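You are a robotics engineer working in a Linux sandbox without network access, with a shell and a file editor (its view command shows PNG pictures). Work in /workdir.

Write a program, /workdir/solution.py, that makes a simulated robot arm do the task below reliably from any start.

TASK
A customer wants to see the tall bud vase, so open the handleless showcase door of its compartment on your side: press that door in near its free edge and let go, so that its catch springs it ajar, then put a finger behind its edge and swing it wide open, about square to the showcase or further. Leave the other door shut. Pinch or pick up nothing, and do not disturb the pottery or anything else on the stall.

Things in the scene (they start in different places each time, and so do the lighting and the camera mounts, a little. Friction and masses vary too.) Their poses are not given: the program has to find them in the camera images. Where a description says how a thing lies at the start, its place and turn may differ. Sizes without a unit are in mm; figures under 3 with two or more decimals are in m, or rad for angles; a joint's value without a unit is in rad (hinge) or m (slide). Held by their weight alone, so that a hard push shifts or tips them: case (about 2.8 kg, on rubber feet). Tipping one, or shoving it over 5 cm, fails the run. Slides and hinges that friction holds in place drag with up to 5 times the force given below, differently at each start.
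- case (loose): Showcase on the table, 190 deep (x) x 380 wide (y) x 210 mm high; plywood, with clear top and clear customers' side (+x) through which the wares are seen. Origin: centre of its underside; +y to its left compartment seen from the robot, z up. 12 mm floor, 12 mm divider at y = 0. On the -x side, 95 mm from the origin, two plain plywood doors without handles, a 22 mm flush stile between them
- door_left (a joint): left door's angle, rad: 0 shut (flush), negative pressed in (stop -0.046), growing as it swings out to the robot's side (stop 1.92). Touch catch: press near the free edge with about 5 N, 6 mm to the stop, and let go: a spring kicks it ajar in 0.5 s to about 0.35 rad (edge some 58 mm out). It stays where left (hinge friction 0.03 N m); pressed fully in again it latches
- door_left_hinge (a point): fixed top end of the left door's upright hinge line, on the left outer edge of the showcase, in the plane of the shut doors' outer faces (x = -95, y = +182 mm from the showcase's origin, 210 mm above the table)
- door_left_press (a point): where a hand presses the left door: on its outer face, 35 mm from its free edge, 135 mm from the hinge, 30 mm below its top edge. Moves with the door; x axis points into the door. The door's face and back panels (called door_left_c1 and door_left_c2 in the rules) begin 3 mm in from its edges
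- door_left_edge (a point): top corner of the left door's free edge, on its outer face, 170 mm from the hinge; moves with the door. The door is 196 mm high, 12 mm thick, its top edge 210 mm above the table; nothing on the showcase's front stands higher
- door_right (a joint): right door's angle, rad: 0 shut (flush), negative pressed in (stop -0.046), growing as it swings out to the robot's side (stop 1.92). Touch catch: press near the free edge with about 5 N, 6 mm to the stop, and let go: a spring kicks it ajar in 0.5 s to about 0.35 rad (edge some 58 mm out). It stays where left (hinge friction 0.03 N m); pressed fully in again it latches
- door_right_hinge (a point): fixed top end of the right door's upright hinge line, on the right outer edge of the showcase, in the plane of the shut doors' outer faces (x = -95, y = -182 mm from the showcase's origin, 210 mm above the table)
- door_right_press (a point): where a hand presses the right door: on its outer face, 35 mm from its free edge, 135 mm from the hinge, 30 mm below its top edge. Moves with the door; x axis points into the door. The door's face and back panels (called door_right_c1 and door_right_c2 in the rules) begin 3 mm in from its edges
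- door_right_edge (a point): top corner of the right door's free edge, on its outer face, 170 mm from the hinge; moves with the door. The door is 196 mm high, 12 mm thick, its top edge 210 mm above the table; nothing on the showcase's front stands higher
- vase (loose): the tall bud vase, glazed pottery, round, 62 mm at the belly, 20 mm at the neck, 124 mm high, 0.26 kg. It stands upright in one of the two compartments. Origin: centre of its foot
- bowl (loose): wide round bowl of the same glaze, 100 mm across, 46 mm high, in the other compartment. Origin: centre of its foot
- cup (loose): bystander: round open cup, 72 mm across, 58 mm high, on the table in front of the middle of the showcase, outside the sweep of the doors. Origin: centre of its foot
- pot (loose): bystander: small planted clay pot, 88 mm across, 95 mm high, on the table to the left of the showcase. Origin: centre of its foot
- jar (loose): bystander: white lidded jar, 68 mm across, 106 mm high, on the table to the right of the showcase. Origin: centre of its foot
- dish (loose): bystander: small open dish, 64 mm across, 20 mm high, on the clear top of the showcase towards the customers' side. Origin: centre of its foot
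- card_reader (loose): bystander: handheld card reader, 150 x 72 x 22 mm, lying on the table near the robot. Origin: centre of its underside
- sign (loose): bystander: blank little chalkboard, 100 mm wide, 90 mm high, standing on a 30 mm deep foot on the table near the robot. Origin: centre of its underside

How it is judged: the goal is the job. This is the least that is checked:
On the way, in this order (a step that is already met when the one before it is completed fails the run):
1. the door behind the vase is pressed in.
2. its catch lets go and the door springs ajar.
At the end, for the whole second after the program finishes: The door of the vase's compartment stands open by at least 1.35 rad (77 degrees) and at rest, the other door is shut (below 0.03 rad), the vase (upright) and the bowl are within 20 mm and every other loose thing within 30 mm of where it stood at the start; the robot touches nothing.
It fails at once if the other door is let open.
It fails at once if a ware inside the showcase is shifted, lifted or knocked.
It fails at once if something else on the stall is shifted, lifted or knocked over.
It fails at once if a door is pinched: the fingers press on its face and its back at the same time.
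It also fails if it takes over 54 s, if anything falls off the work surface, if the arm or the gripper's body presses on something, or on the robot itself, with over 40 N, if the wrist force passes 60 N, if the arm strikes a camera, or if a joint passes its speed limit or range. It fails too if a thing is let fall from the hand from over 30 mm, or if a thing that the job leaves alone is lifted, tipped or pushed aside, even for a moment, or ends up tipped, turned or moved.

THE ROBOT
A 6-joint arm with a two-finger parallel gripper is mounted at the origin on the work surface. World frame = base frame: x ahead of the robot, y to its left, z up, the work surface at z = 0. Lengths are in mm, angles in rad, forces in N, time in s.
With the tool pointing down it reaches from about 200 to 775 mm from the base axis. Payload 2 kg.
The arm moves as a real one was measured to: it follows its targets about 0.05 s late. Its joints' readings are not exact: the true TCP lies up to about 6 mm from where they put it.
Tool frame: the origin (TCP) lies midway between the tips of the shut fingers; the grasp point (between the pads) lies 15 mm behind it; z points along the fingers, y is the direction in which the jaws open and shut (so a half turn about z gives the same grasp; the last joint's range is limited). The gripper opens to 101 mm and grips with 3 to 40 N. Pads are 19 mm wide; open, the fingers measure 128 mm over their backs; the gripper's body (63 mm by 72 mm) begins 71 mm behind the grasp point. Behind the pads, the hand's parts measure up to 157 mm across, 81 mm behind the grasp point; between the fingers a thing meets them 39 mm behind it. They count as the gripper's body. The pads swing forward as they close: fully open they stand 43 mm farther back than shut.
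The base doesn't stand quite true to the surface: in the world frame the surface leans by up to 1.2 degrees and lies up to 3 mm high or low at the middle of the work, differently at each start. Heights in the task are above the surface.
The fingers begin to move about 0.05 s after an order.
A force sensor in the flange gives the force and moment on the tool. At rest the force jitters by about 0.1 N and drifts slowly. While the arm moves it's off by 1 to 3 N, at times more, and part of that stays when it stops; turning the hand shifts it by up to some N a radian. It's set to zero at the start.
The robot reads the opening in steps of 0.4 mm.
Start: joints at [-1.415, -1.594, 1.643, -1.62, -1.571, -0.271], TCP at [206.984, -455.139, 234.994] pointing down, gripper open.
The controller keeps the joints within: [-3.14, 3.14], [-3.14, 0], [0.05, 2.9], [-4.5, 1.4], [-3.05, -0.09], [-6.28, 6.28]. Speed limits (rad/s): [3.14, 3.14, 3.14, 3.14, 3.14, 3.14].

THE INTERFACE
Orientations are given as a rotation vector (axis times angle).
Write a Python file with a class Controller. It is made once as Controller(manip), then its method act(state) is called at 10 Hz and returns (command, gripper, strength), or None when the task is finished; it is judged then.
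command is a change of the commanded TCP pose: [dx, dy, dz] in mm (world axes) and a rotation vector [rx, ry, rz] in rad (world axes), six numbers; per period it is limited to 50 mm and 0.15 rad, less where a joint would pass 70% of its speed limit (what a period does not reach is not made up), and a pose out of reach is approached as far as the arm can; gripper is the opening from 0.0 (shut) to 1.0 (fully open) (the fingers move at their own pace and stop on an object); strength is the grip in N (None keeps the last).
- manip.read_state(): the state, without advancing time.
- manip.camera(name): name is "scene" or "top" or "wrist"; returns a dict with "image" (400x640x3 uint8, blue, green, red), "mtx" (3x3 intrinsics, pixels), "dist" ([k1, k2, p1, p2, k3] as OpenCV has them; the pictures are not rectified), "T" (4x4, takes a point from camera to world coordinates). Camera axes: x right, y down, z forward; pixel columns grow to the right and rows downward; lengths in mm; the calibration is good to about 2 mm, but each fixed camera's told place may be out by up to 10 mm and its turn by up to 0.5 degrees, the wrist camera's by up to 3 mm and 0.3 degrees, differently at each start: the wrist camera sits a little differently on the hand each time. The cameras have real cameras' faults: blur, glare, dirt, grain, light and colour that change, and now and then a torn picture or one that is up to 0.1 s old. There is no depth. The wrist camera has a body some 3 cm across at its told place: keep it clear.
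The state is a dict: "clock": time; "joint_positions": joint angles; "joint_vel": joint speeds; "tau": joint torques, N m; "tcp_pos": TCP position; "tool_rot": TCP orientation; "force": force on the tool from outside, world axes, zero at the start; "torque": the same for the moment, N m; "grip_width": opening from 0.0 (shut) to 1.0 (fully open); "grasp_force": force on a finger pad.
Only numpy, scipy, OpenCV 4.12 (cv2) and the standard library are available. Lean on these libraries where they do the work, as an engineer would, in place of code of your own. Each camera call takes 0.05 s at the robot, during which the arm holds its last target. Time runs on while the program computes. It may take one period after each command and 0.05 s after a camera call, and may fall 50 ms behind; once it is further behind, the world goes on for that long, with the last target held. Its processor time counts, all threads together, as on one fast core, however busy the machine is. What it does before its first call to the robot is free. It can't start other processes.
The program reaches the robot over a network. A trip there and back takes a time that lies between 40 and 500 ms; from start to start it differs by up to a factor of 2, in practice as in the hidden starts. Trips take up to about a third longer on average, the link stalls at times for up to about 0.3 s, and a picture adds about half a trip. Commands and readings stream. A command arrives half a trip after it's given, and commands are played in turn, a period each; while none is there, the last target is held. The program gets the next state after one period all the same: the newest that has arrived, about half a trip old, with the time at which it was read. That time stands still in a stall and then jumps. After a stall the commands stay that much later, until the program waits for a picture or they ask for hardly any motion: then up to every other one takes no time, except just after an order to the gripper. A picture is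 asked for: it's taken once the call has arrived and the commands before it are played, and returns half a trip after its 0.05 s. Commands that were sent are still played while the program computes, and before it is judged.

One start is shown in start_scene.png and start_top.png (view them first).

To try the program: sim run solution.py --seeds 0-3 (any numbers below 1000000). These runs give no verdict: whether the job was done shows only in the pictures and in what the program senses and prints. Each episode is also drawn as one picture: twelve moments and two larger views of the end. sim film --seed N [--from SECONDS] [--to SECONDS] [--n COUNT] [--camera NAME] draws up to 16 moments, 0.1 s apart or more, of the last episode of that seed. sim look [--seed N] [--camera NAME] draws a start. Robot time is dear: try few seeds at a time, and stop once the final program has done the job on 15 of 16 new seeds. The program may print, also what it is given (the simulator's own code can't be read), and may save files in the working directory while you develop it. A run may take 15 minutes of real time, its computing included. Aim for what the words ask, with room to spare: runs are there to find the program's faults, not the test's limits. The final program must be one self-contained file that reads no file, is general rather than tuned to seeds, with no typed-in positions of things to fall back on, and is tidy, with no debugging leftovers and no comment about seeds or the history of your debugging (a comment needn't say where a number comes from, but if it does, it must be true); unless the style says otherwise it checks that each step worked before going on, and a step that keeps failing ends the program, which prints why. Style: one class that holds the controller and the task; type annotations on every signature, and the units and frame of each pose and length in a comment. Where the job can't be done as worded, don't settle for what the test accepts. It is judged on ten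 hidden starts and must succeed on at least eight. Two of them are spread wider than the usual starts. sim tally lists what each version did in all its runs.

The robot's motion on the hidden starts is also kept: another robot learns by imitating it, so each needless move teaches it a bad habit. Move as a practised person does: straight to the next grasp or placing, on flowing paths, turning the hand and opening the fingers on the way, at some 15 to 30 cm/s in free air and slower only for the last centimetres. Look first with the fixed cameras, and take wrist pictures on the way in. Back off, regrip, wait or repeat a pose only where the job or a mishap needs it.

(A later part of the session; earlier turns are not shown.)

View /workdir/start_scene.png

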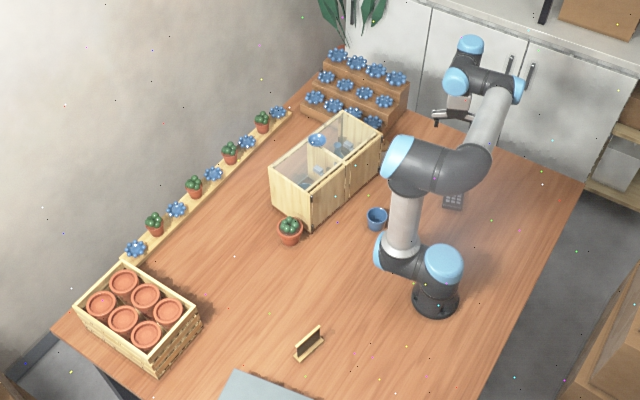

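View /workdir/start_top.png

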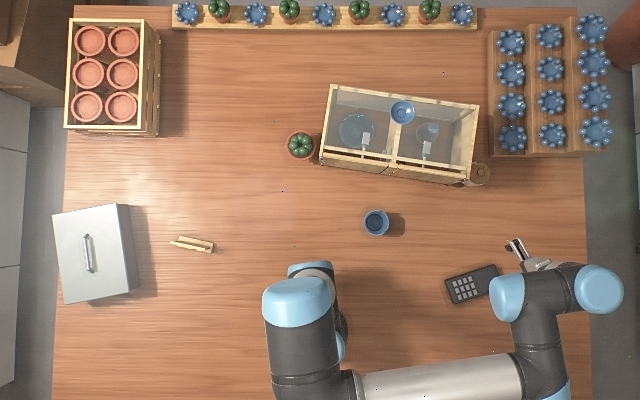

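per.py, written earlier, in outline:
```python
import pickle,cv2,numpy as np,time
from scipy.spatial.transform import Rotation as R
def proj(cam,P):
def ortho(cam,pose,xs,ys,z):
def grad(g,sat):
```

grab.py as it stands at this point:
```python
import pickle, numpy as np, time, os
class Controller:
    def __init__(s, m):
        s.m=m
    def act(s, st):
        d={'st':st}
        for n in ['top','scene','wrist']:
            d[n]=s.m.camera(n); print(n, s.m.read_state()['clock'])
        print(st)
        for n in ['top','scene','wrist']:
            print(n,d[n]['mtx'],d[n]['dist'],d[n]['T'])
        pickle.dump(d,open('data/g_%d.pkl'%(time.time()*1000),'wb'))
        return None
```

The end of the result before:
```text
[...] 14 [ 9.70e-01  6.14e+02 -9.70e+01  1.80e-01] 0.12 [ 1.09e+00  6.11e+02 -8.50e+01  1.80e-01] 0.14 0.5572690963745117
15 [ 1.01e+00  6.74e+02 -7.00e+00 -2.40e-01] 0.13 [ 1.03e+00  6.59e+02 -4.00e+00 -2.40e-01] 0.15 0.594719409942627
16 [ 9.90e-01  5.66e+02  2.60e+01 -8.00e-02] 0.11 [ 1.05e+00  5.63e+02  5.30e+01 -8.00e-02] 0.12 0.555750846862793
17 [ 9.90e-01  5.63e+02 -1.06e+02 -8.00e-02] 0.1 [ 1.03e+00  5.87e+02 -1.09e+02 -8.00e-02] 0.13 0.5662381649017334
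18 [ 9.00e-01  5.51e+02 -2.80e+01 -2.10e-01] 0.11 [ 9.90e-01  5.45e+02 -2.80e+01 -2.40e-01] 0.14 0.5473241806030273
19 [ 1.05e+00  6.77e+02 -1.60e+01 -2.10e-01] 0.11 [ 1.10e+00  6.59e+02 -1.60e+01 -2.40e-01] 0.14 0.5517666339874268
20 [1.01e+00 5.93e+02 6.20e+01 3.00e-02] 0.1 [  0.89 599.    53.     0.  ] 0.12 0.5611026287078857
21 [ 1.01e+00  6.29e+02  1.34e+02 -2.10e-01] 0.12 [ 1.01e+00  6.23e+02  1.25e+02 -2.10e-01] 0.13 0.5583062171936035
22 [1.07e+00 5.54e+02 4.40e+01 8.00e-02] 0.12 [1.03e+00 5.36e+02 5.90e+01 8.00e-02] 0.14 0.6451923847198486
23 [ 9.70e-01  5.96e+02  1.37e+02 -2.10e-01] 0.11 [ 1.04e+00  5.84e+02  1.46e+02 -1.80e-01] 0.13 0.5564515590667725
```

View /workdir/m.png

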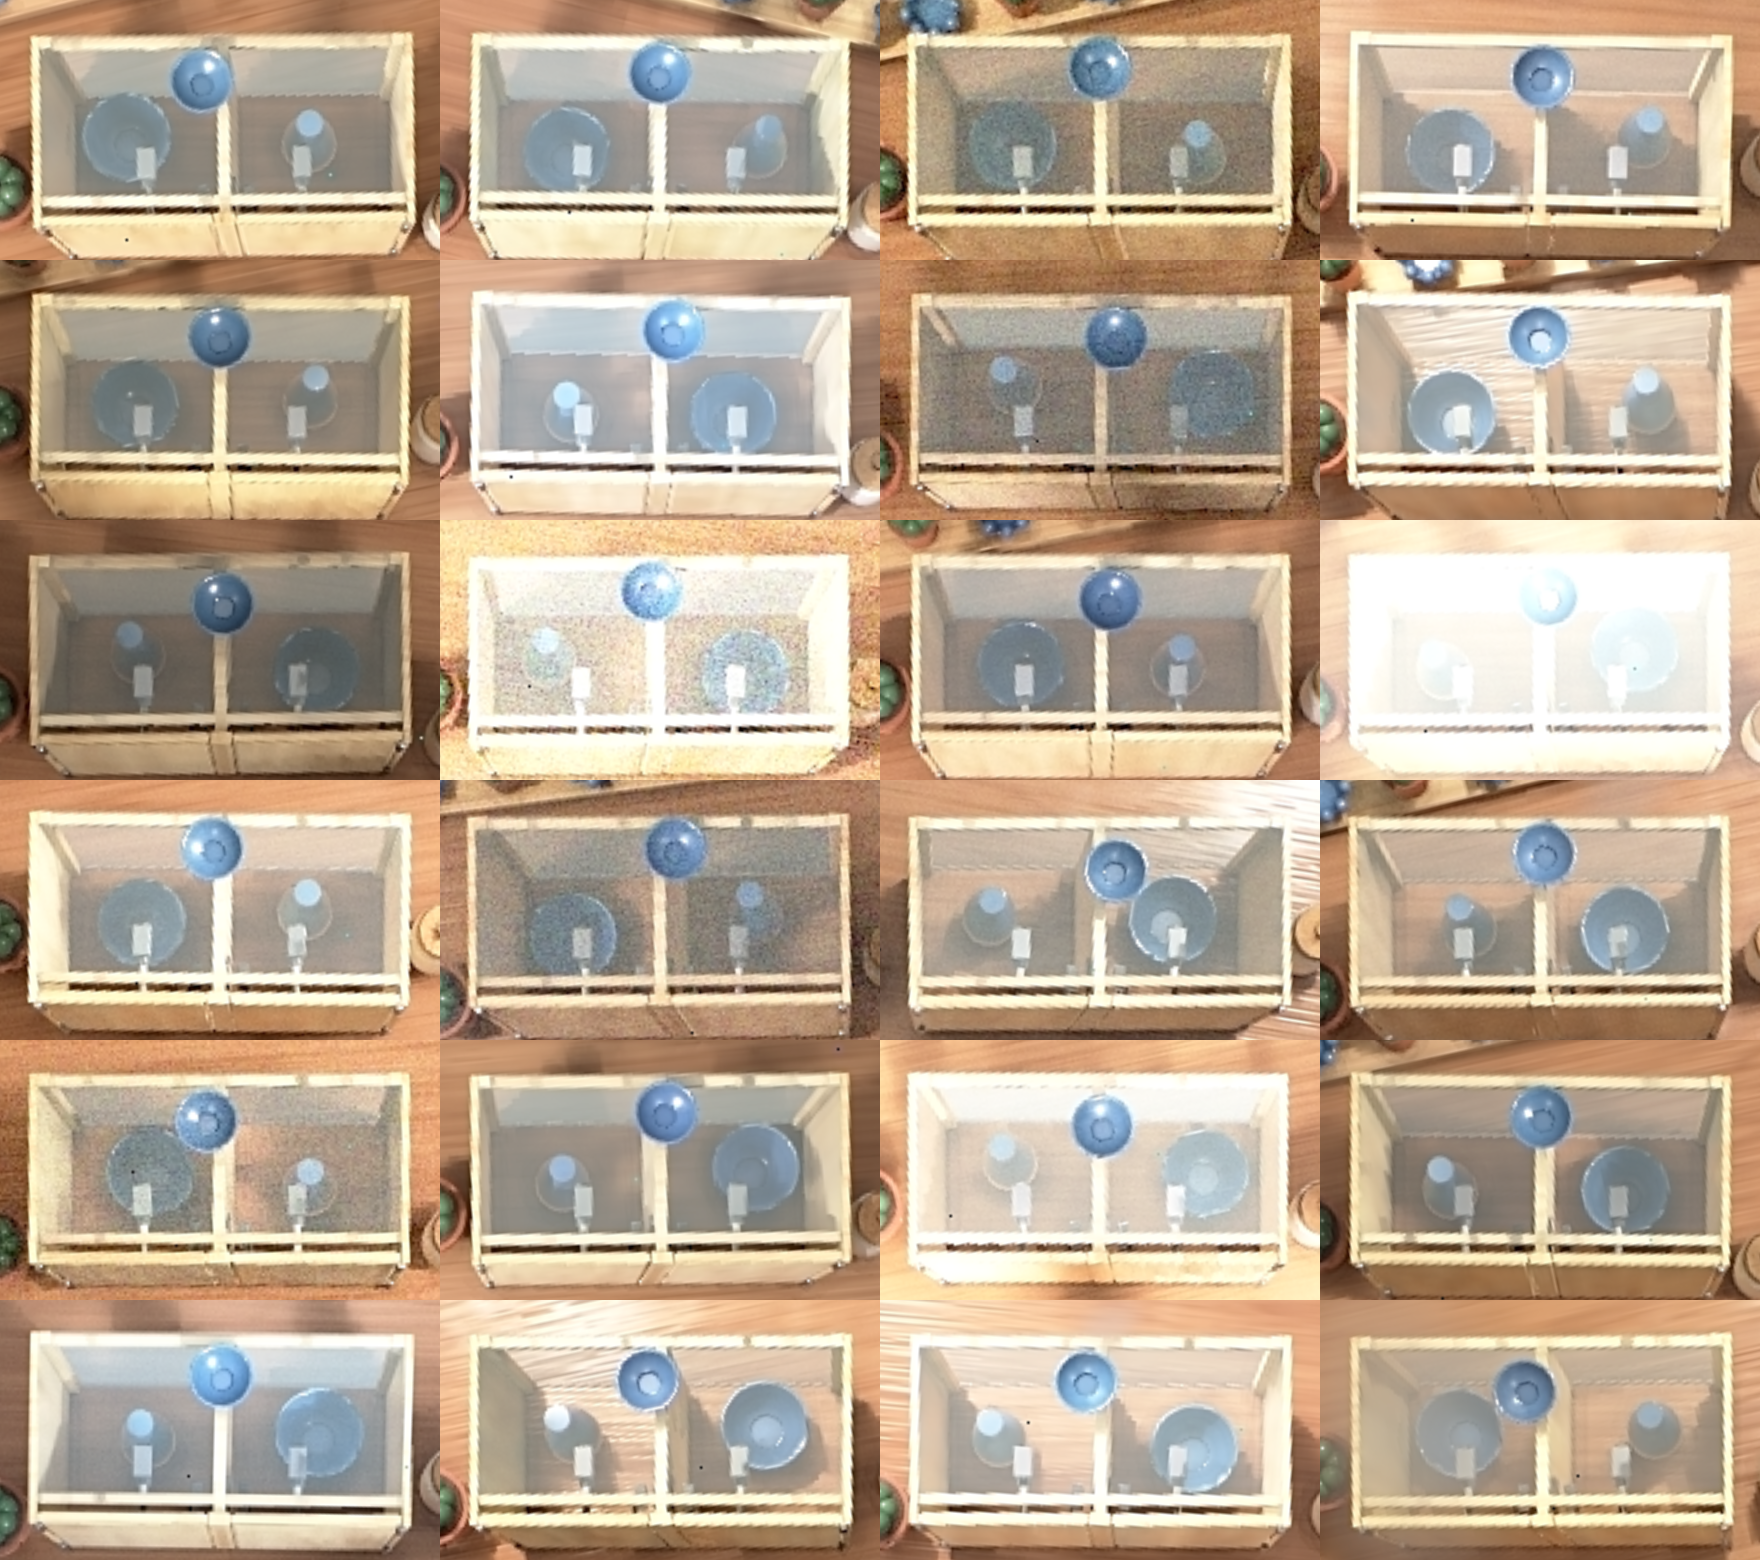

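```bash
cd /workdir; (sed '/^if __name__/,$d' per.py; cat <<'E'
class Controller:
    def __init__(s,m): s.m=m; s.g=s.run()
    def act(s,st):
        s.st=st; return next(s.g,None)
    def run(s):
        d={n:s.m.camera(n) for n in('top','scene')}
        a=np.mean([coarse(d[n])[0] for n in d],0)[1:]
        Rc=R.from_euler('z',a[2]);p=np.r_[a[:2],0]+Rc.apply([-145,47,320])
        r=Rc*R.from_euler('y',-np.radians(32))*R.from_euler('x',np.pi)
        p0=s.st['tcp_pos'];r0=R.from_rotvec(s.st['tool_rot']);w=(r*r0.inv()).as_rotvec()
        n=26;u=np.linspace(0,1,n+1);u=u*u*(3-2*u)
        for du in np.diff(u): yield np.r_[(p-p0)*du,w*du],0.,20
        yield np.zeros(6),0.,20
        d['wrist']=s.m.camera('wrist');d['wrist2']=s.m.camera('wrist');d['pose']=a;d['st']=s.m.read_state()
        print(p,d['st']['tcp_pos'],d['st']['joint_positions'],d['st']['force'],d['wrist']['T'][:3,3]-d['wrist2']['T'][:3,3])
        pickle.dump(d,open('data/g_%d.pkl'%(time.time()*1000),'wb'))
E
) > look.py
for s in 0 3 6 9 11 13; do sim run look.py --seeds $s; mv data/g_*.pkl data/w$s.pkl; done
python3 -c "
import pickle,cv2,numpy as np
ims=[pickle.load(open(f'data/w{i}.pkl','rb'))['wrist']['image'] for i in (0,3,6,9,11,13)]
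cv2.imwrite('m.png',np.vstack([np.hstack(ims[:3]),np.hstack(ims[3:])]))"
```

View /workdir/m.png

```text
seed 0: ran (4.91 s, 0.33 s of it while the program computed)
  peaks (forces smoothed over 0.04 s; joint_speed as a share of its limit): {'wrist_N': 0.75, 'joint_speed': 0.32}
  printed:
    [505.60525031  60.92727538 320.        ] [505.60617487  60.93255062 320.00072925] [-0.082788 -1.936896  1.96086  -2.146056 -1.665288  0.152256] [-5.78493383 -1.87931626 -3.25625069] [ 0.00533109  0.08535181 -0.00840296]
seed 0 drawn, picture: /workdir/pics/film_27_0.png
1 run
seed 3: ran (5.27 s, 0.62 s of it while the program computed)
  peaks (forces smoothed over 0.04 s; joint_speed as a share of its limit): {'wrist_N': 0.71, 'joint_speed': 0.26}
  printed:
    [489.23892752  45.84687448 320.        ] [489.23565507  45.85111733 320.00351207] [-0.323076 -2.043096  2.0148   -2.0691   -1.375236 -0.322572] [-2.32065476 -0.12464304 -1.47580676] [-0.01963505  0.09172786  0.02077603]
seed 3 drawn, picture: /workdir/pics/film_28_3.png
1 run
seed 6: ran (5.1 s, 0.32 s of it while the program computed)
  peaks (forces smoothed over 0.04 s; joint_speed as a share of its limit): {'wrist_N': 2.94, 'joint_speed': 0.33}
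  printed:
    [480.6585074   91.02430179 320.        ] [480.66107386  91.02875084 320.00445506] [-0.11322  -2.023572  2.011512 -2.116416 -1.538556 -0.051648] [-3.18460973 -1.06176079 -1.15777447] [-0.01575008  0.09563398  0.00907621]
seed 6 drawn, picture: /workdir/pics/film_29_6.png
1 run
seed 9: ran (5.03 s, 0.36 s of it while the program computed)
  peaks (forces smoothed over 0.04 s; joint_speed as a share of its limit): {'wrist_N': 1.23, 'joint_speed': 0.22}
  printed:
    [473.10576407  19.17161061 320.        ] [473.10184433  19.16177409 320.0073956 ] [-0.479652 -2.0985    2.029404 -1.974912 -1.2621   -0.535548] [-2.03044184  2.36089317  0.01635639] [ 0.03661376  0.06976602 -0.048612  ]
seed 9 drawn, picture: /workdir/pics/film_30_9.png
1 run
seed 11: ran (5.04 s, 0.28 s of it while the program computed)
  peaks (forces smoothed over 0.04 s; joint_speed as a share of its limit): {'wrist_N': 0.74, 'joint_speed': 0.34}
  printed:
    [476.47829364  75.55096402 320.        ] [476.47428706  75.5509669  319.99403412] [-0.057096 -2.00736   2.001492 -2.116236 -1.665036  0.15186 ] [-0.802463    0.88397954  0.21940838] [-0.00835034  0.1019435   0.00474714]
seed 11 drawn, picture: /workdir/pics/film_31_11.png
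1 run
seed 13: ran (5.07 s, 0.53 s of it while the program computed)
  peaks (forces smoothed over 0.04 s; joint_speed as a share of its limit): {'wrist_N': 0.94, 'joint_speed': 0.42}
  printed:
    [551.37522614 192.02420636 320.        ] [551.36878695 192.02943222 319.99570787] [ 0.205044 -1.723932  1.803144 -2.182992 -1.746384  0.287904] [-0.46191544 -2.40547368 -0.86818721] [ 0.02481367  0.0958433  -0.05639346]
seed 13 drawn, picture: /workdir/pics/film_32_13.png
1 run
```

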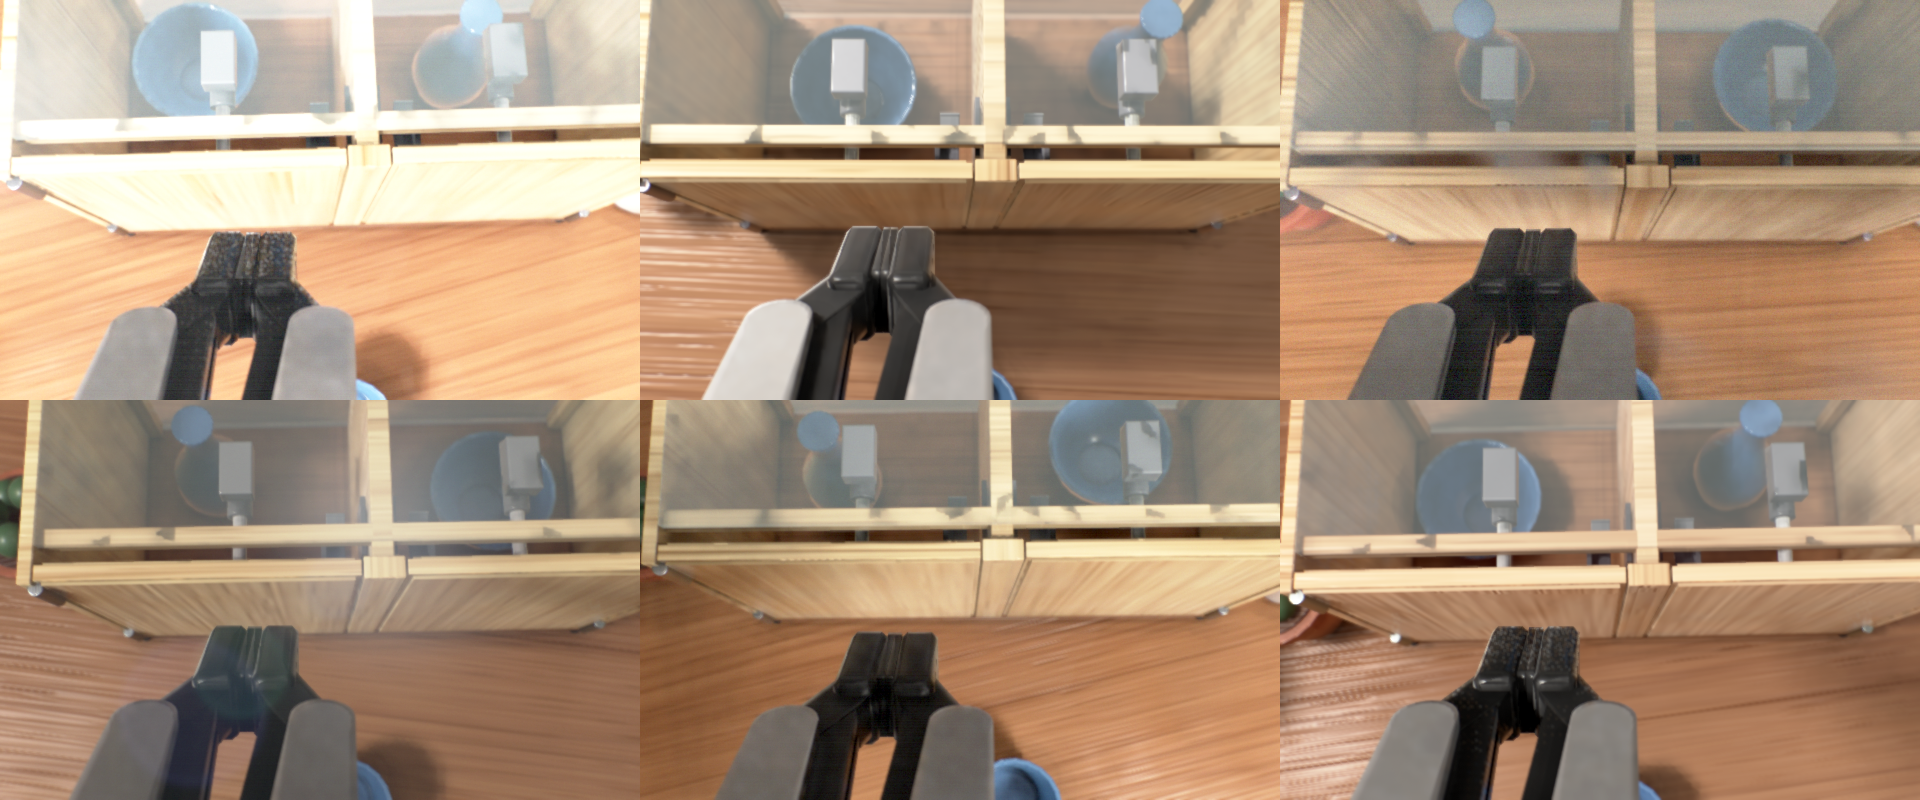

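```bash
cd /workdir; cat > t1.py <<'E'
from per import *
ims=[]
for i in (3,11,13):
    d=pickle.load(open(f'data/w{i}.pkl','rb'))
    o=ortho(d['wrist'],d['pose'],np.arange(10,-130,-.25),np.arange(220,-160,-.25),210)
    for x in range(0,-130,-10): cv2.line(o,(0,(10-x)*4),(25,(10-x)*4),(0,0,255));cv2.putText(o,str(x),(25,(10-x)*4+4),0,.4,(0,0,255))
    for y in range(220,-160,-20): cv2.line(o,((220-y)*4,0),((220-y)*4,20),(0,0,255));cv2.putText(o,str(y),((220-y)*4,30),0,.4,(0,0,255))
    ims.append(o)
cv2.imwrite('m.png',np.vstack(ims))
E
python3 t1.py
```

View /workdir/m.png

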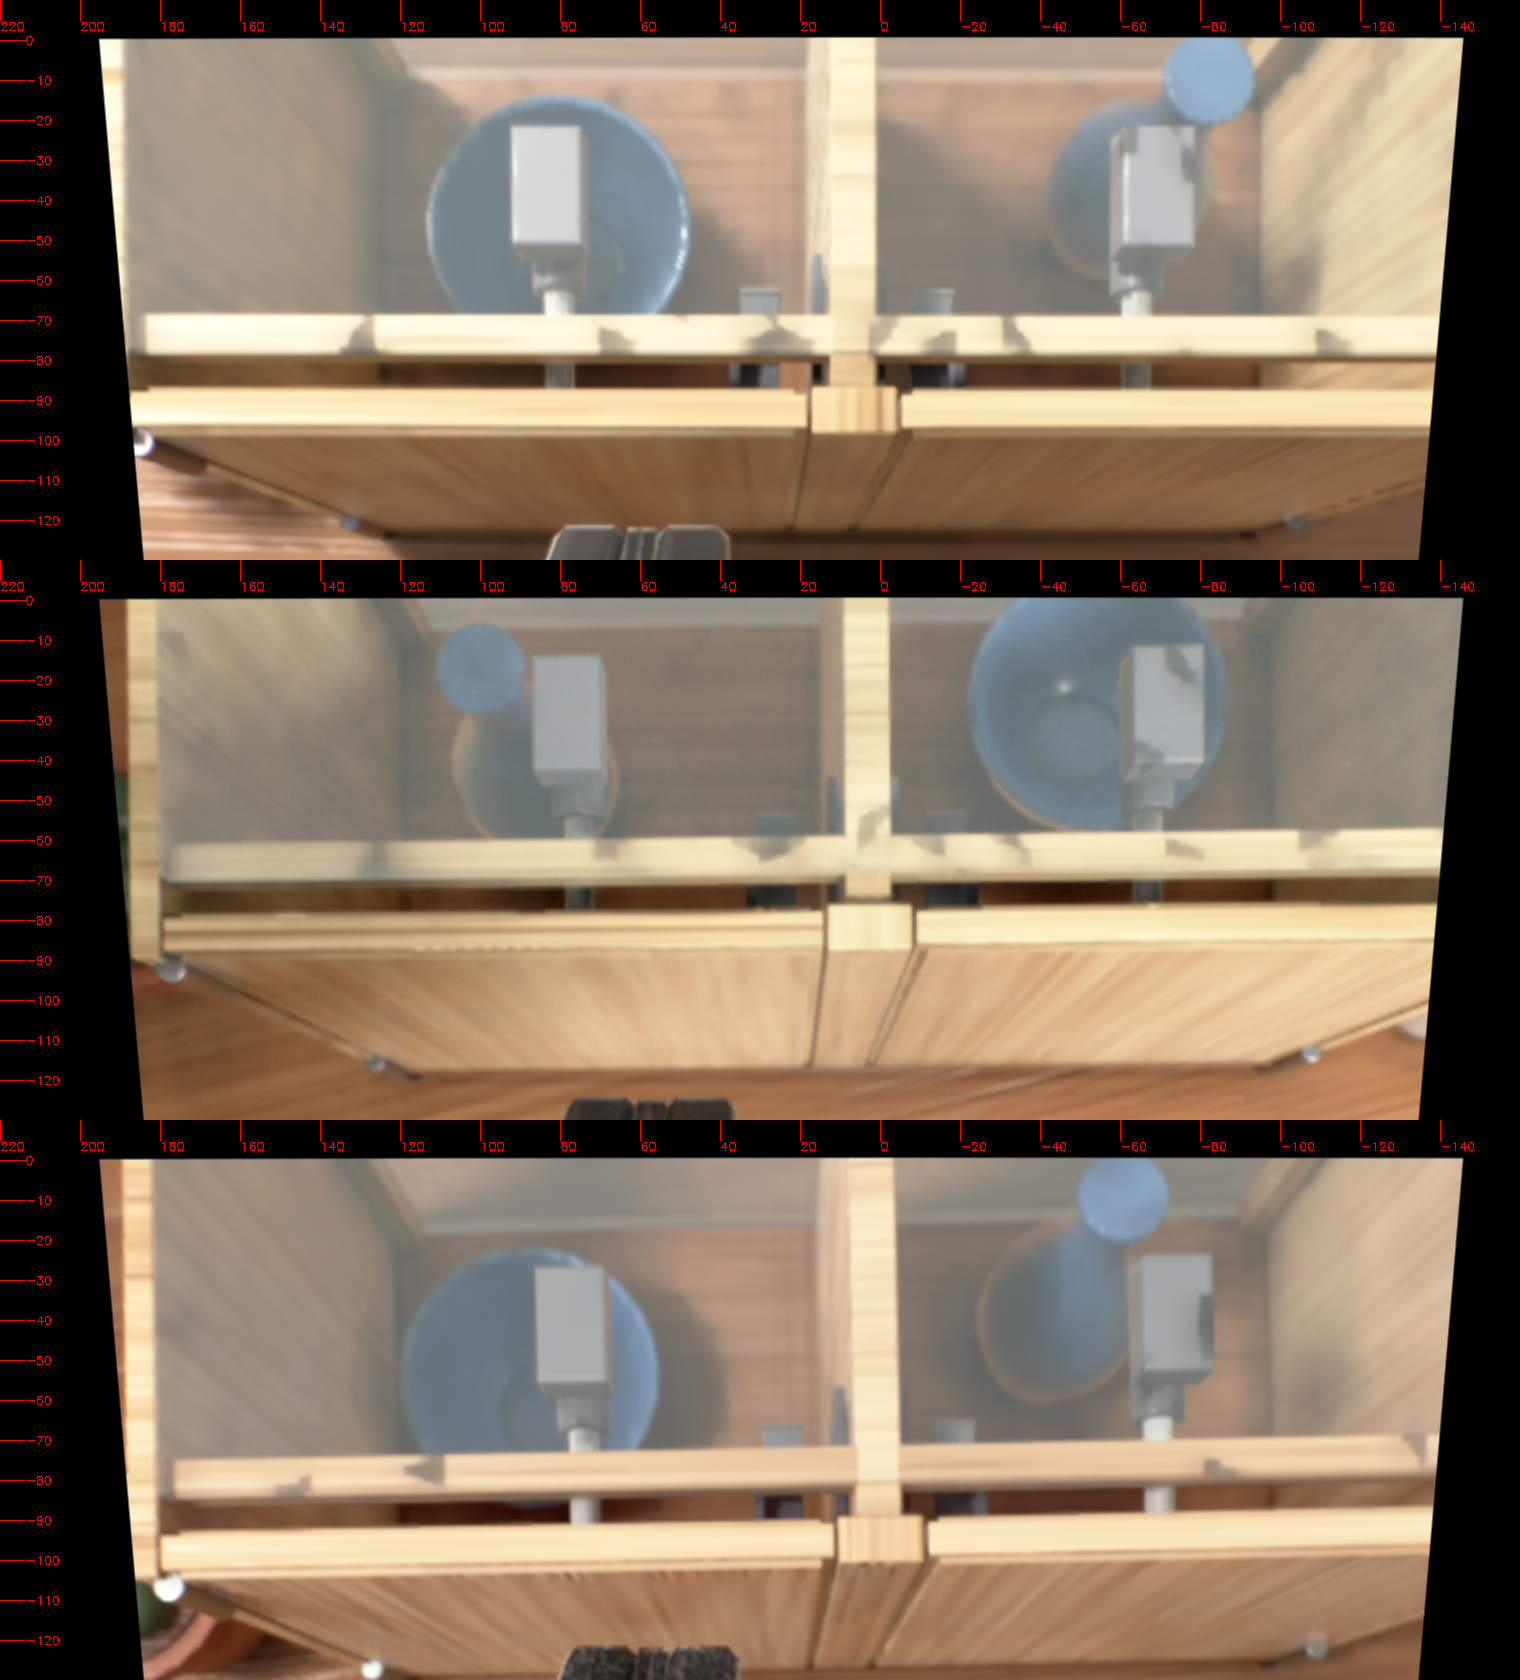

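```bash
cd /workdir; cat > solution.py <<'E'
"""Open the touch-catch door of the showcase compartment that holds the bud vase.

Lengths are in mm, angles in rad, forces in N, times in s. Frames:
  world  the robot's base frame.
  case   origin at the centre of the showcase's underside, x away from the robot, y left, z up.
         The case pose is [x, y, z, yaw] in the world.
  hand   a hand pose is [x, y, z, yaw, tilt]: the TCP, the heading of the tool's x axis, and the
         forward tilt of the fingers from straight down; in the world or the case frame, as noted.
"""
from typing import Any, Generator, Optional, Sequence

import cv2
import numpy as np
from scipy.interpolate import BSpline
from scipy.ndimage import map_coordinates
from scipy.optimize import minimize
from scipy.spatial.transform import Rotation

Order = tuple[np.ndarray, float, float]
Steps = Generator[Order, None, Any]
View = dict[str, np.ndarray]


class Controller:
    """Finds the showcase, presses the vase's door, hooks it with shut fingers and swings it open."""

    PERIOD = 0.1  # s
    GRIP = 20.0  # N, holds the empty fingers shut

    # Showcase (mm, case frame).
    TOP_Z = 210.0
    FACE_X = -95.0
    RAIL_X = -76.0  # front of the top rail behind the doors
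    HINGE_Y = 182.0
    DOOR_THICKNESS = 12.0
    DOOR_TRAVEL = 6.2  # from flush to the stop, at the press point
    BOWL_RADIUS, BOWL_RIM_Z = 50.0, 58.0
    # Edges of the bright frame in the top plane: (x0, y0, x1, y1, nx, ny), n towards the wood.
    # They are those of the left half; the right half is their mirror image.
    EDGES = ((-95, 14, -95, 178, 1, 0), (-83.5, 14, -83.5, 178, -1, 0),
             (-76, 10, -76, 174, 1, 0), (-65.5, 10, -65.5, 174, -1, 0),
             (83, 40, 83, 174, 1, 0), (95, 40, 95, 186, -1, 0), (-62, 6, 20, 6, 0, -1),
             (-90, 182, 80, 182, 0, 1), (-90, 190, 92, 190, 0, -1))

    # Hand (mm, rad).
    PAD_HALF_WIDTH = 9.5
    TILT = 0.56  # for pressing with the tip; also aims the wrist camera down into the case
    CAMERA_SIDE = 21.0  # the wrist camera sits this far to the right of the fingers
    PRESS_RADIUS, PRESS_Z = 135.0, 174.0  # TCP: from the hinge, and above the case's underside
    STANDOFF = 9.0  # from the door's face, where feeling for it begins
    HOOK_RADIUS, HOOK_Z = 145.0, 186.0
    HOVER_Z = 245.0
    MIN_AJAR = 0.17  # least door angle that leaves room for the fingers
    OPEN_ANGLE, OPEN_ENOUGH = 1.64, 1.48

    # Motion (mm/s, mm/s^2); a radian of hand turn counts as TURN_LENGTH mm of path.
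    SPEED, SWING_SPEED, FEEL_SPEED = 280.0, 200.0, 15.0
    ACCELERATION = 700.0
    TURN_LENGTH = 170.0

    # Forces (N).
    TOUCH_FORCE, STOP_FORCE, BUMP_FORCE = 2.0, 9.0, 20.0

    # Search for the showcase: cell size (mm), turns tried (rad), least edge score that counts.
    CELL = 4.0
    TURNS = np.radians(np.arange(-40.0, 40.1, 2.0))
    MIN_SCORE = 0.3
    TRIES = 3

    def __init__(self, manip: Any) -> None:
        self.manip = manip
        self.edge_points, self.edge_normals = self._edge_model()  # mm, case frame
        self.templates = [self._template(turn, self.CELL) for turn in self.TURNS]
        self.state: dict[str, Any] = {}
        self.hand = np.zeros(5)  # commanded hand pose, world
        self.case = np.zeros(4)  # case pose, world
        self.side = 1.0  # the vase's compartment: +1 left, -1 right
        self.steps = self._task()

    def act(self, state: dict[str, Any]) -> Optional[Order]:
        self.state = state
        try:
            return next(self.steps, None)
        except RuntimeError as error:
            print(f"Stopped: {error}")
            return None

    # ------------------------------------------------------------------ task

    def _task(self) -> Steps:
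        heading = Rotation.from_rotvec(self.state["tool_rot"]).apply([1.0, 0.0, 0.0])
        self.hand = np.r_[self.state["tcp_pos"], np.arctan2(heading[1], heading[0]), 0.0]
        evidence = self._survey()
        yield from self._look_in(evidence)
        angle = yield from self._unlatch()
        angle = yield from self._swing_open(angle)
        print(f"The {'left' if self.side > 0 else 'right'} door stands open at {angle:.2f} rad.")

    def _survey(self) -> float:
        """Place the case with the fixed cameras; return their evidence for the vase's side."""
        for _ in range(self.TRIES):
            top, scene = self.manip.camera("top"), self.manip.camera("scene")
            (top_score, top_pose), (scene_score, scene_pose) = self._search(top), self._search(scene)
            if max(top_score, scene_score) < self.MIN_SCORE:
                continue
            if np.linalg.norm(top_pose[:2] - scene_pose[:2]) < 50.0:
                self.case = (top_pose + scene_pose) / 2
            elif top_score > scene_score:
                self.case = top_pose
            else:
                self.case = scene_pose
            return self._vase_evidence(top, top_pose if top_score > self.MIN_SCORE else self.case)
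        raise RuntimeError("the fixed cameras do not show the showcase")

    def _look_in(self, evidence: float) -> Steps:
        """On the way to the door, settle the case pose and the vase's side with the wrist camera."""
        look = np.array([self.FACE_X - 42.0, np.copysign(55.0, evidence) + self.CAMERA_SIDE,
                         self.TOP_Z + 120.0, 0.0, self.TILT])  # hand pose, case frame
        rise = (self._hand_in_case() + look) / 2
        rise[2] = look[2]
        yield from self._move([rise, look], self.SPEED)
        yield self._order(self.hand)
        for _ in range(self.TRIES):
            view = self.manip.camera("wrist")
            score, pose = self._refine(view)
            if score < self.MIN_SCORE:
                continue
            self.case = pose
            evidence += 2.0 * self._vase_evidence(view, pose)
            if abs(evidence) > 0.4:
                self.side = float(np.sign(evidence))
                return
        raise RuntimeError("the wrist camera does not make out the showcase and the vase")

    def _unlatch(self) -> Steps:
        """Press the door and let go until it stands ajar; return its angle."""
        for attempt in range(self.TRIES):
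            yield from self._press(extra=0.6 + 0.8 * attempt)
            back = self._hand_in_case() + [-68.0, 0.0, 4.0, 0.0, 0.0]
            hover = self._behind_door(0.35, 12.0, self.HOVER_Z)
            over = np.r_[back[:2], self.HOVER_Z, (back[3:] + hover[3:]) / 2]
            yield from self._move([back, over, hover], self.SPEED)
            angle = yield from self._read_door()
            if angle >= self.MIN_AJAR:
                return angle
        raise RuntimeError("the catch does not let the door spring ajar")

    def _press(self, extra: float) -> Steps:
        """Feel for the door's face and push it to its stop, plus `extra` mm for the give."""
        touch_x = self.FACE_X - self.PAD_HALF_WIDTH * np.cos(self.TILT)  # TCP at contact, case frame
        y = self.side * (self.HINGE_Y - self.PRESS_RADIUS)
        pose = np.array([touch_x - self.STANDOFF, y, self.PRESS_Z, 0.0, self.TILT])
        way = [pose + [-28.0, 0.0, 0.0, 0.0, 0.0], pose.copy()]
        if self._hand_in_case()[0] > self.FACE_X - 30.0:
            way.insert(0, pose + [-45.0, 0.0, self.HOVER_Z - self.PRESS_Z, 0.0, 0.0])
        yield from self._move(way, self.SPEED, end_speed=self.FEEL_SPEED)

        inward = np.array([np.cos(self.case[3]), np.sin(self.case[3]), 0.0])
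        free_x = pose[0]  # deepest TCP x known to be clear of the door
        idle: list[float] = []
        goal = None
        for _ in range(80):
            x = self._to_case(self.state["tcp_pos"])[0]
            push = -float(self.state["force"] @ inward)
            if x < touch_x - self.STANDOFF + 1.0 or not idle:
                idle.append(push)
            push -= np.median(idle[-3:])
            arrived = self._to_case(self.state["tcp_pos"])[2] < self.PRESS_Z + 5.0
            if goal is None and arrived and push > self.TOUCH_FORCE:
                goal = (free_x + x) / 2 + self.DOOR_TRAVEL + extra
            elif goal is None:
                free_x = max(free_x, x) if arrived else free_x
                if free_x > touch_x + 12.0:
                    break
            if goal is not None and (x > goal - 0.3 or push > self.STOP_FORCE):
                return
            # Readings come late: never get further ahead of them than the door can give.
            limit = free_x + self.DOOR_TRAVEL if goal is None else goal
            pose[0] = min(pose[0] + self.FEEL_SPEED * self.PERIOD, limit)
            yield self._order(self._hand_to_world(pose))
        raise RuntimeError("the fingers do not feel the door where it was seen")

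    def _swing_open(self, angle: float) -> Steps:
        """Drop the fingers behind the door's edge and lead it round its hinge; return its angle."""
        for _ in range(self.TRIES):
            room = self.HOOK_RADIUS * np.sin(min(angle, 1.0)) + self.RAIL_X - self.FACE_X
            gap = min(12.0, (room - self.DOOR_THICKNESS - 2 * self.PAD_HALF_WIDTH) / 2)
            way = [self._behind_door(angle, gap, z) for z in (self.HOVER_Z - 15.0, self.HOOK_Z + 8.0)]
            first = angle - gap / self.HOOK_RADIUS / 2
            way += [self._behind_door(a, 0.0, self.HOOK_Z) for a in np.linspace(first, self.OPEN_ANGLE, 12)]
            yield from self._move(way, self.SWING_SPEED)
            yield from self._move([self._behind_door(self.OPEN_ANGLE, 8.0, self.HOOK_Z + 8.0),
                                   self._behind_door(self.OPEN_ANGLE, 12.0, self.HOVER_Z + 15.0)], self.SPEED)
            angle = yield from self._read_door()
            if angle >= self.OPEN_ENOUGH:
                return angle
            if angle < self.MIN_AJAR:
                break
            yield from self._move([self._behind_door(angle, 12.0, self.HOVER_Z)], self.SPEED)
        raise RuntimeError(f"the door stands at only {angle:.2f} rad")

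    def _read_door(self) -> Steps:
        """Return the door's angle as the wrist camera sees it."""
        yield self._order(self.hand)
        for _ in range(self.TRIES):
            score, angle = self._door_angle(self.manip.camera("wrist"))
            if score > self.MIN_SCORE:
                return angle
        raise RuntimeError("the wrist camera does not make out the door")

    # -------------------------------------------------------------- geometry

    @staticmethod
    def _to_world(points: np.ndarray, pose: np.ndarray) -> np.ndarray:
        """Points (..., 3; mm) given in the frame at `pose` [x, y, z, yaw], in the world."""
        return points @ Rotation.from_rotvec([0.0, 0.0, pose[3]]).as_matrix().T + pose[:3]

    def _to_case(self, point: np.ndarray) -> np.ndarray:
        """A world point (mm) in the case frame."""
        return Rotation.from_rotvec([0.0, 0.0, -self.case[3]]).apply(point - self.case[:3])

    def _hand_to_world(self, pose: np.ndarray) -> np.ndarray:
        """A hand pose of the case frame, in the world."""
        return np.r_[self._to_world(pose[:3], self.case), pose[3] + self.case[3], pose[4]]

    def _hand_in_case(self) -> np.ndarray:
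        """The commanded hand pose in the case frame."""
        return np.r_[self._to_case(self.hand[:3]), self.hand[3] - self.case[3], self.hand[4]]

    def _door_point(self, angle: Any, radius: Any, depth: Any, z: float) -> np.ndarray:
        """Case-frame point(s) `radius` mm from the hinge and `depth` mm behind the door's face."""
        x = self.FACE_X - radius * np.sin(angle) + depth * np.cos(angle)
        y = self.side * (self.HINGE_Y - radius * np.cos(angle) - depth * np.sin(angle))
        return np.stack([x, y, np.full_like(x, z)], axis=-1)

    def _behind_door(self, angle: float, gap: float, z: float) -> np.ndarray:
        """Hand pose (case frame) with the fingers upright, `gap` mm from the back of the door."""
        depth = self.DOOR_THICKNESS + gap + self.PAD_HALF_WIDTH
        return np.r_[self._door_point(angle, self.HOOK_RADIUS, depth, z), -self.side * angle, 0.0]

    # ---------------------------------------------------------------- motion

    def _order(self, target: np.ndarray) -> Order:
        """The order that takes the commanded hand pose to `target` (world), fingers shut."""
        old, new = (Rotation.from_euler("ZY", [pose[3], -pose[4]]) for pose in (self.hand, target))
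        command = np.r_[target[:3] - self.hand[:3], (new * old.inv()).as_rotvec()]
        self.hand = target
        return command, 0.0, self.GRIP

    def _move(self, way: Sequence[np.ndarray], speed: float, end_speed: float = 0.0) -> Steps:
        """Flow to the last hand pose of `way` (case frame), rounding the corners at the others."""
        corners = np.vstack([self._hand_in_case(), *way])
        degree = min(2, len(way))
        knots = np.r_[[0.0] * degree, np.linspace(0.0, 1.0, len(corners) - degree + 1), [1.0] * degree]
        curve = BSpline(knots, corners, degree)
        u = np.linspace(0.0, 1.0, 200)
        strides = np.diff(curve(u) * [1.0, 1.0, 1.0, self.TURN_LENGTH, self.TURN_LENGTH], axis=0)
        lengths = np.linalg.norm(strides, axis=1) + 1e-9
        bend = np.linalg.norm(np.diff(strides / lengths[:, None], axis=0), axis=1) / lengths[1:]
        caps = np.r_[0.0, np.minimum(speed, np.sqrt(self.ACCELERATION / (bend + 1e-9))), end_speed]
        s = np.r_[0.0, np.cumsum(lengths)]
        speeds = np.sqrt(np.min(caps ** 2 + 2 * self.ACCELERATION * np.abs(s[:, None] - s), axis=1))
        times = np.r_[0.0, np.cumsum(2 * lengths / (speeds[:-1] + speeds[1:]))]
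        ticks = np.linspace(0.0, times[-1], int(np.ceil(times[-1] / self.PERIOD)) + 1)[1:]
        for pose in curve(np.interp(ticks, times, u)):
            if np.linalg.norm(self.state["force"]) > self.BUMP_FORCE:
                raise RuntimeError("the hand has run into something")
            yield self._order(self._hand_to_world(pose))

    # ---------------------------------------------------------------- vision

    def _edge_model(self) -> tuple[np.ndarray, np.ndarray]:
        """Points (mm, case frame) along the top frame's edges, and their normals."""
        points, normals = [], []
        for x0, y0, x1, y1, nx, ny in self.EDGES:
            count = int(np.hypot(x1 - x0, y1 - y0) / 3.0)
            for mirror in (1.0, -1.0):
                points.append(np.linspace([x0, mirror * y0, self.TOP_Z], [x1, mirror * y1, self.TOP_Z], count))
                normals.append(np.tile([nx, mirror * ny, 0.0], (count, 1)))
        return np.vstack(points), np.vstack(normals)

    def _template(self, turn: float, cell: float) -> np.ndarray:
        """The edge model, turned, as a picture of normals centred on the case's origin."""
        pose = np.array([0.0, 0.0, 0.0, turn])
        cells = self._to_world(self.edge_points, pose)[:, :2] / cell
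        half = np.ceil(np.abs(cells).max(axis=0)).astype(int) + 1
        template = np.zeros((*(2 * half + 1), 2), np.float32)
        index = np.rint(cells).astype(int) + half
        np.add.at(template, tuple(index.T), self._to_world(self.edge_normals, pose)[:, :2])
        return template / len(cells)

    @staticmethod
    def _project(view: View, points: np.ndarray) -> np.ndarray:
        """Pixels (..., 2) of world points (..., 3; mm). Both tangential coefficients are zero."""
        local = (points - view["T"][:3, 3]) @ view["T"][:3, :3]
        ray = local[..., :2] / local[..., 2:]
        r2 = np.minimum(np.sum(ray ** 2, axis=-1, keepdims=True), 0.7)
        k1, k2, _, _, k3 = view["dist"]
        ray = ray * (1 + r2 * (k1 + r2 * (k2 + r2 * k3)))
        return (ray * np.diag(view["mtx"])[:2] + view["mtx"][:2, 2]).astype(np.float32)

    def _plan_view(self, view: View, pose: np.ndarray, xs: np.ndarray, ys: np.ndarray,
                   z: float) -> tuple[np.ndarray, np.ndarray]:
        """The picture on the grid xs x ys at height z (mm, frame at `pose`), and where it is seen."""
        grid = np.stack(np.broadcast_arrays(xs[:, None], ys[None, :], z), axis=-1)
        pixels = self._project(view, self._to_world(grid, pose))
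        image = cv2.remap(view["image"], pixels, None, cv2.INTER_LINEAR, borderMode=cv2.BORDER_REPLICATE)
        seen = np.all((pixels >= 0) & (pixels <= np.array(view["image"].shape[1::-1]) - 1), axis=-1)
        return image.astype(np.float32), seen

    def _match(self, view: View, pose: np.ndarray, xs: np.ndarray, ys: np.ndarray, turns: np.ndarray,
               templates: Sequence[np.ndarray]) -> tuple[float, np.ndarray]:
        """Best score and case pose (world) on the grid xs x ys (mm, frame at `pose`)."""
        image, seen = self._plan_view(view, pose, xs, ys, self.TOP_Z)
        slope = np.dstack(np.gradient(image[..., :2].mean(axis=2))) * seen[..., None]
        slope /= np.sqrt(np.sum(slope ** 2, axis=2, keepdims=True) + 6.0 ** 2)
        found = []
        for turn, template in zip(turns, templates):
            _, score, _, (col, row) = cv2.minMaxLoc(cv2.matchTemplate(slope, template, cv2.TM_CCORR))
            origin = np.array([xs[row + template.shape[0] // 2], ys[col + template.shape[1] // 2], 0.0])
            found.append((score, np.r_[self._to_world(origin, pose), pose[3] + turn]))
        return max(found, key=lambda entry: entry[0])

    def _search(self, view: View) -> tuple[float, np.ndarray]:
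        """Score and case pose (world) from a fixed camera, searching the whole work area."""
        xs, ys = np.arange(220.0, 980.0, self.CELL), np.arange(-540.0, 540.0, self.CELL)
        return self._match(view, np.zeros(4), xs, ys, self.TURNS, self.templates)

    def _contrast(self, view: View, image: np.ndarray, inside: np.ndarray,
                  outside: np.ndarray) -> tuple[np.ndarray, np.ndarray]:
        """Steps in `image` between pairs of world points (mm), and which pairs are in the picture."""
        a, b = (map_coordinates(image, np.moveaxis(self._project(view, points)[..., ::-1], -1, 0),
                                order=1, cval=np.nan) for points in (inside, outside))
        return np.nan_to_num(a - b), np.isfinite(a - b)

    def _refine(self, view: View) -> tuple[float, np.ndarray]:
        """Score and case pose (world) from a wrist picture, starting at the pose known so far."""
        cell, turns = 2.0, np.radians(np.arange(-3.0, 3.1, 1.5))
        _, start = self._match(view, self.case, np.arange(-145.0, 145.0, cell), np.arange(-235.0, 235.0, cell),
                               turns, [self._template(turn, cell) for turn in turns])
        image = cv2.GaussianBlur(view["image"][..., :2].mean(axis=2), (0, 0), 1.5)
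        inside, outside = (self.edge_points + offset * self.edge_normals for offset in (1.2, -1.2))
        scale = np.array([1.0, 1.0, 2.0, 0.005])
        _, seen = self._contrast(view, image, self._to_world(inside, start), self._to_world(outside, start))

        def cost(change: np.ndarray) -> float:
            pose = start + change * scale
            step, _ = self._contrast(view, image, self._to_world(inside, pose), self._to_world(outside, pose))
            return -float(np.sum(step / np.hypot(step, 25.0))) / max(seen.sum(), 200)

        first = min((np.array([0.0, 0.0, dz, 0.0]) for dz in range(-6, 7)), key=cost)
        simplex = first + np.vstack([np.zeros(4), np.eye(4)])
        fit = minimize(cost, first, method="Nelder-Mead",
                       options={"initial_simplex": simplex, "xatol": 0.1, "fatol": 1e-3, "maxfev": 150})
        return -fit.fun, start + fit.x * scale

    def _vase_evidence(self, view: View, pose: np.ndarray) -> float:
        """From -1 (vase on the right) to +1 (left): the wide bowl's glaze fills a disc, the vase's not."""
        cell = 3.0
        xs, ys = np.arange(-84.0, 84.1, cell), np.arange(-177.0, 177.1, cell)
        image, seen = self._plan_view(view, pose, xs, ys, self.BOWL_RIM_Z)
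        image = cv2.GaussianBlur(image, (0, 0), 1.0)
        blue = (image[..., 0] - image[..., 2]) / (image[..., 0] + image[..., 2] + 1.0)
        # Where each line of sight crosses the top: the frame and the blue dish hide what is below.
        eye = (view["T"][:3, 3] - pose[:3]) @ Rotation.from_rotvec([0.0, 0.0, pose[3]]).as_matrix()
        share = (self.TOP_Z - self.BOWL_RIM_Z) / (eye[2] - self.BOWL_RIM_Z)
        top_x, top_y = xs[:, None] + share * (eye[0] - xs[:, None]), np.abs(ys + share * (eye[1] - ys))
        clear = seen & (top_x > -62.0) & (top_y > 9.0) & (top_y < 178.0) & ~((top_x > 10.0) & (top_y < 65.0))
        size = 2 * int(self.BOWL_RADIUS / cell) + 1
        disc = cv2.getStructuringElement(cv2.MORPH_ELLIPSE, (size, size)).astype(np.float32)
        fills = []
        for side in (1.0, -1.0):
            inside = clear & (side * ys > 6.0)
            if inside.sum() < disc.sum():
                return 0.0
            excess = np.maximum(blue - np.percentile(blue[inside], 35), 0.0) * inside
            total, area = (cv2.filter2D(a.astype(np.float32), -1, disc, borderType=cv2.BORDER_CONSTANT)
                           for a in (excess, inside))
            fills.append(float(np.max(total / np.maximum(area, 0.7 * disc.sum()))))
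        return (fills[1] - fills[0]) / (fills[0] + fills[1] + 1e-6)

    def _door_angle(self, view: View) -> tuple[float, float]:
        """Score and angle of the door, from the two long edges of its top."""
        angles = np.arange(-0.05, 1.95, 0.005)[:, None]
        radii = np.arange(30.0, 168.0, 3.0)
        image = cv2.GaussianBlur(view["image"][..., :2].mean(axis=2), (0, 0), 1.5)
        scores = np.zeros(len(angles))
        for depth in (0.0, self.DOOR_THICKNESS):
            near, far = (self._to_world(self._door_point(angles, radii, depth + offset, self.TOP_Z), self.case)
                         for offset in (1.5, -1.5))
            step, seen = self._contrast(view, image, near, far)
            scores += np.abs(np.sum(step / np.hypot(step, 12.0), axis=1)) / np.maximum(seen.sum(axis=1), 25) / 2
        return float(scores.max()), float(angles[scores.argmax(), 0])
E
cat > t2.py <<'E'
import pickle,time,numpy as np,cv2
from solution import Controller
np.set_printoptions(precision=3,suppress=True)
c=Controller(None)
truth='RRRRRLLRLRRLRRLLRLLLLLLR'
truth='RRRRRLLRLLRLRRLLRLLLLLLR'
for i in range(24):
    d=pickle.load(open(f'data/s{i}.pkl','rb'));t=time.process_time()
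    a=c._search(d['top']);b=c._search(d['scene']);print(i,round(a[0],2),a[1],round(b[0],2),b[1],truth[i],round(c._vase_evidence(d['top'],a[1]),2),round(time.process_time()-t,2))
for i in (0,3,6,9,11,13):
    d=pickle.load(open(f'data/w{i}.pkl','rb'));p=d['pose'];c.case=np.r_[p[:2],0,p[2]];t=time.process_time()
    s,q=c._refine(d['wrist']);t=time.process_time()-t;s2,q2=c._refine(d['wrist2']);dc=q-c.case;c.case=q
    print(i,round(s,2),dc,q2-q,truth[i],round(c._vase_evidence(d['wrist'],q),2),c._door_angle(d['wrist']),t)
E
python3 t2.py
```

```text
0 0.87 [648.    -24.      0.     -0.244] 0.75 [620.    -24.      0.     -0.244] R -0.28 0.28
1 0.78 [664.     52.      0.      0.209] 0.75 [668.     52.      0.      0.209] R -0.26 0.31
2 0.89 [700.     40.      0.     -0.209] 0.66 [676.     56.      0.     -0.209] R -0.14 0.27
3 0.91 [636.      0.      0.      0.035] 0.87 [640.     12.      0.      0.035] R -0.29 0.29
4 0.88 [656.    -76.      0.     -0.209] 0.85 [660.    -68.      0.     -0.209] R -0.28 0.27
5 0.85 [624.    -60.      0.     -0.105] 0.86 [628.    -56.      0.     -0.105] L 0.46 0.27
6 0.85 [616.    32.     0.    -0.07] 0.81 [632.    40.     0.    -0.07] L 0.3 0.26
7 0.88 [692.    80.     0.    -0.14] 0.76 [676.    80.     0.    -0.14] R -0.22 0.26
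8 0.87 [640.    92.     0.     0.14] 0.77 [648.    84.     0.     0.14] L 0.23 0.27
9 0.75 [632.   -16.     0.     0.14] 0.78 [616.    -4.     0.     0.14] L 0.41 0.27
10 0.85 [688.    -76.      0.     -0.175] 0.84 [692.    -68.      0.     -0.175] R -0.35 0.25
11 0.54 [608.     -8.      0.     -0.244] 0.88 [608.     -4.      0.     -0.244] L 0.4 0.25
12 0.88 [620.     16.      0.     -0.175] 0.84 [624.     4.     0.    -0.14] R -0.36 0.26
13 0.89 [696.   132.     0.    -0.14] 0.82 [684.   124.     0.    -0.14] R -0.09 0.31
14 0.84 [612.    -96.      0.      0.175] 0.89 [612.    -84.      0.      0.175] L 0.12 0.26
15 0.86 [672.     -8.      0.     -0.244] 0.8 [660.     -4.      0.     -0.244] L 0.25 0.28
16 0.92 [568.    28.     0.    -0.07] 0.9 [564.    52.     0.    -0.07] R -0.29 0.26
17 0.91 [ 564.   -108.      0.     -0.07] 0.82 [ 588.   -108.      0.     -0.07] L 0.41 0.26
18 0.78 [552.    -28.      0.     -0.209] 0.8 [548.    -28.      0.     -0.209] L 0.38 0.35
19 0.86 [680.    -16.      0.     -0.209] 0.87 [660.    -16.      0.     -0.209] L 0.36 0.26
20 0.87 [592.  60.   0.   0.] 0.95 [600.  52.   0.   0.] L 0.34 0.25
21 0.85 [628.    132.      0.     -0.209] 0.91 [624.    124.      0.     -0.209] L 0.47 0.29
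22 0.91 [556.    44.     0.     0.07] 0.86 [536.    60.     0.     0.07] L 0.37 0.29
23 0.93 [596.    136.      0.     -0.209] 0.87 [584.    144.      0.     -0.209] R -0.1 0.26
0 0.72 [ 5.897  2.287 -2.307  0.036] [-0.124 -0.318  0.041 -0.001] R -0.26 (0.7281979714924933, -0.005000000000000025) 0.057080523999999855
3 0.91 [-2.67   6.899 -1.977 -0.002] [-0.192 -0.003  0.772  0.   ] R -0.28 (0.9880184961364822, 0.00499999999999997) 0.03960287700000009
6 0.72 [-5.095  1.868 -3.38  -0.001] [ 0.085  0.093 -0.29  -0.   ] L 0.23 (0.7956865547260124, -2.7755575615628914e-17) 0.03337761500000003
9 0.84 [ 0.137 -5.91  -6.102  0.021] [0.015 0.051 0.098 0.001] L 0.17 (0.9565945921596597, 0.00499999999999997) 0.04216374700000003
11 0.85 [ 11.529   0.928 -11.16    0.011] [-0.006 -0.16   0.068 -0.   ] L 0.11 (0.9355541914128135, -2.7755575615628914e-17) 0.05153430500000056
13 0.88 [-4.177  2.74  -5.438  0.022] [-0.039 -0.044 -0.046  0.   ] R -0.24 (0.9859367464918549, 0.009999999999999967) 0.043287233000000924
```

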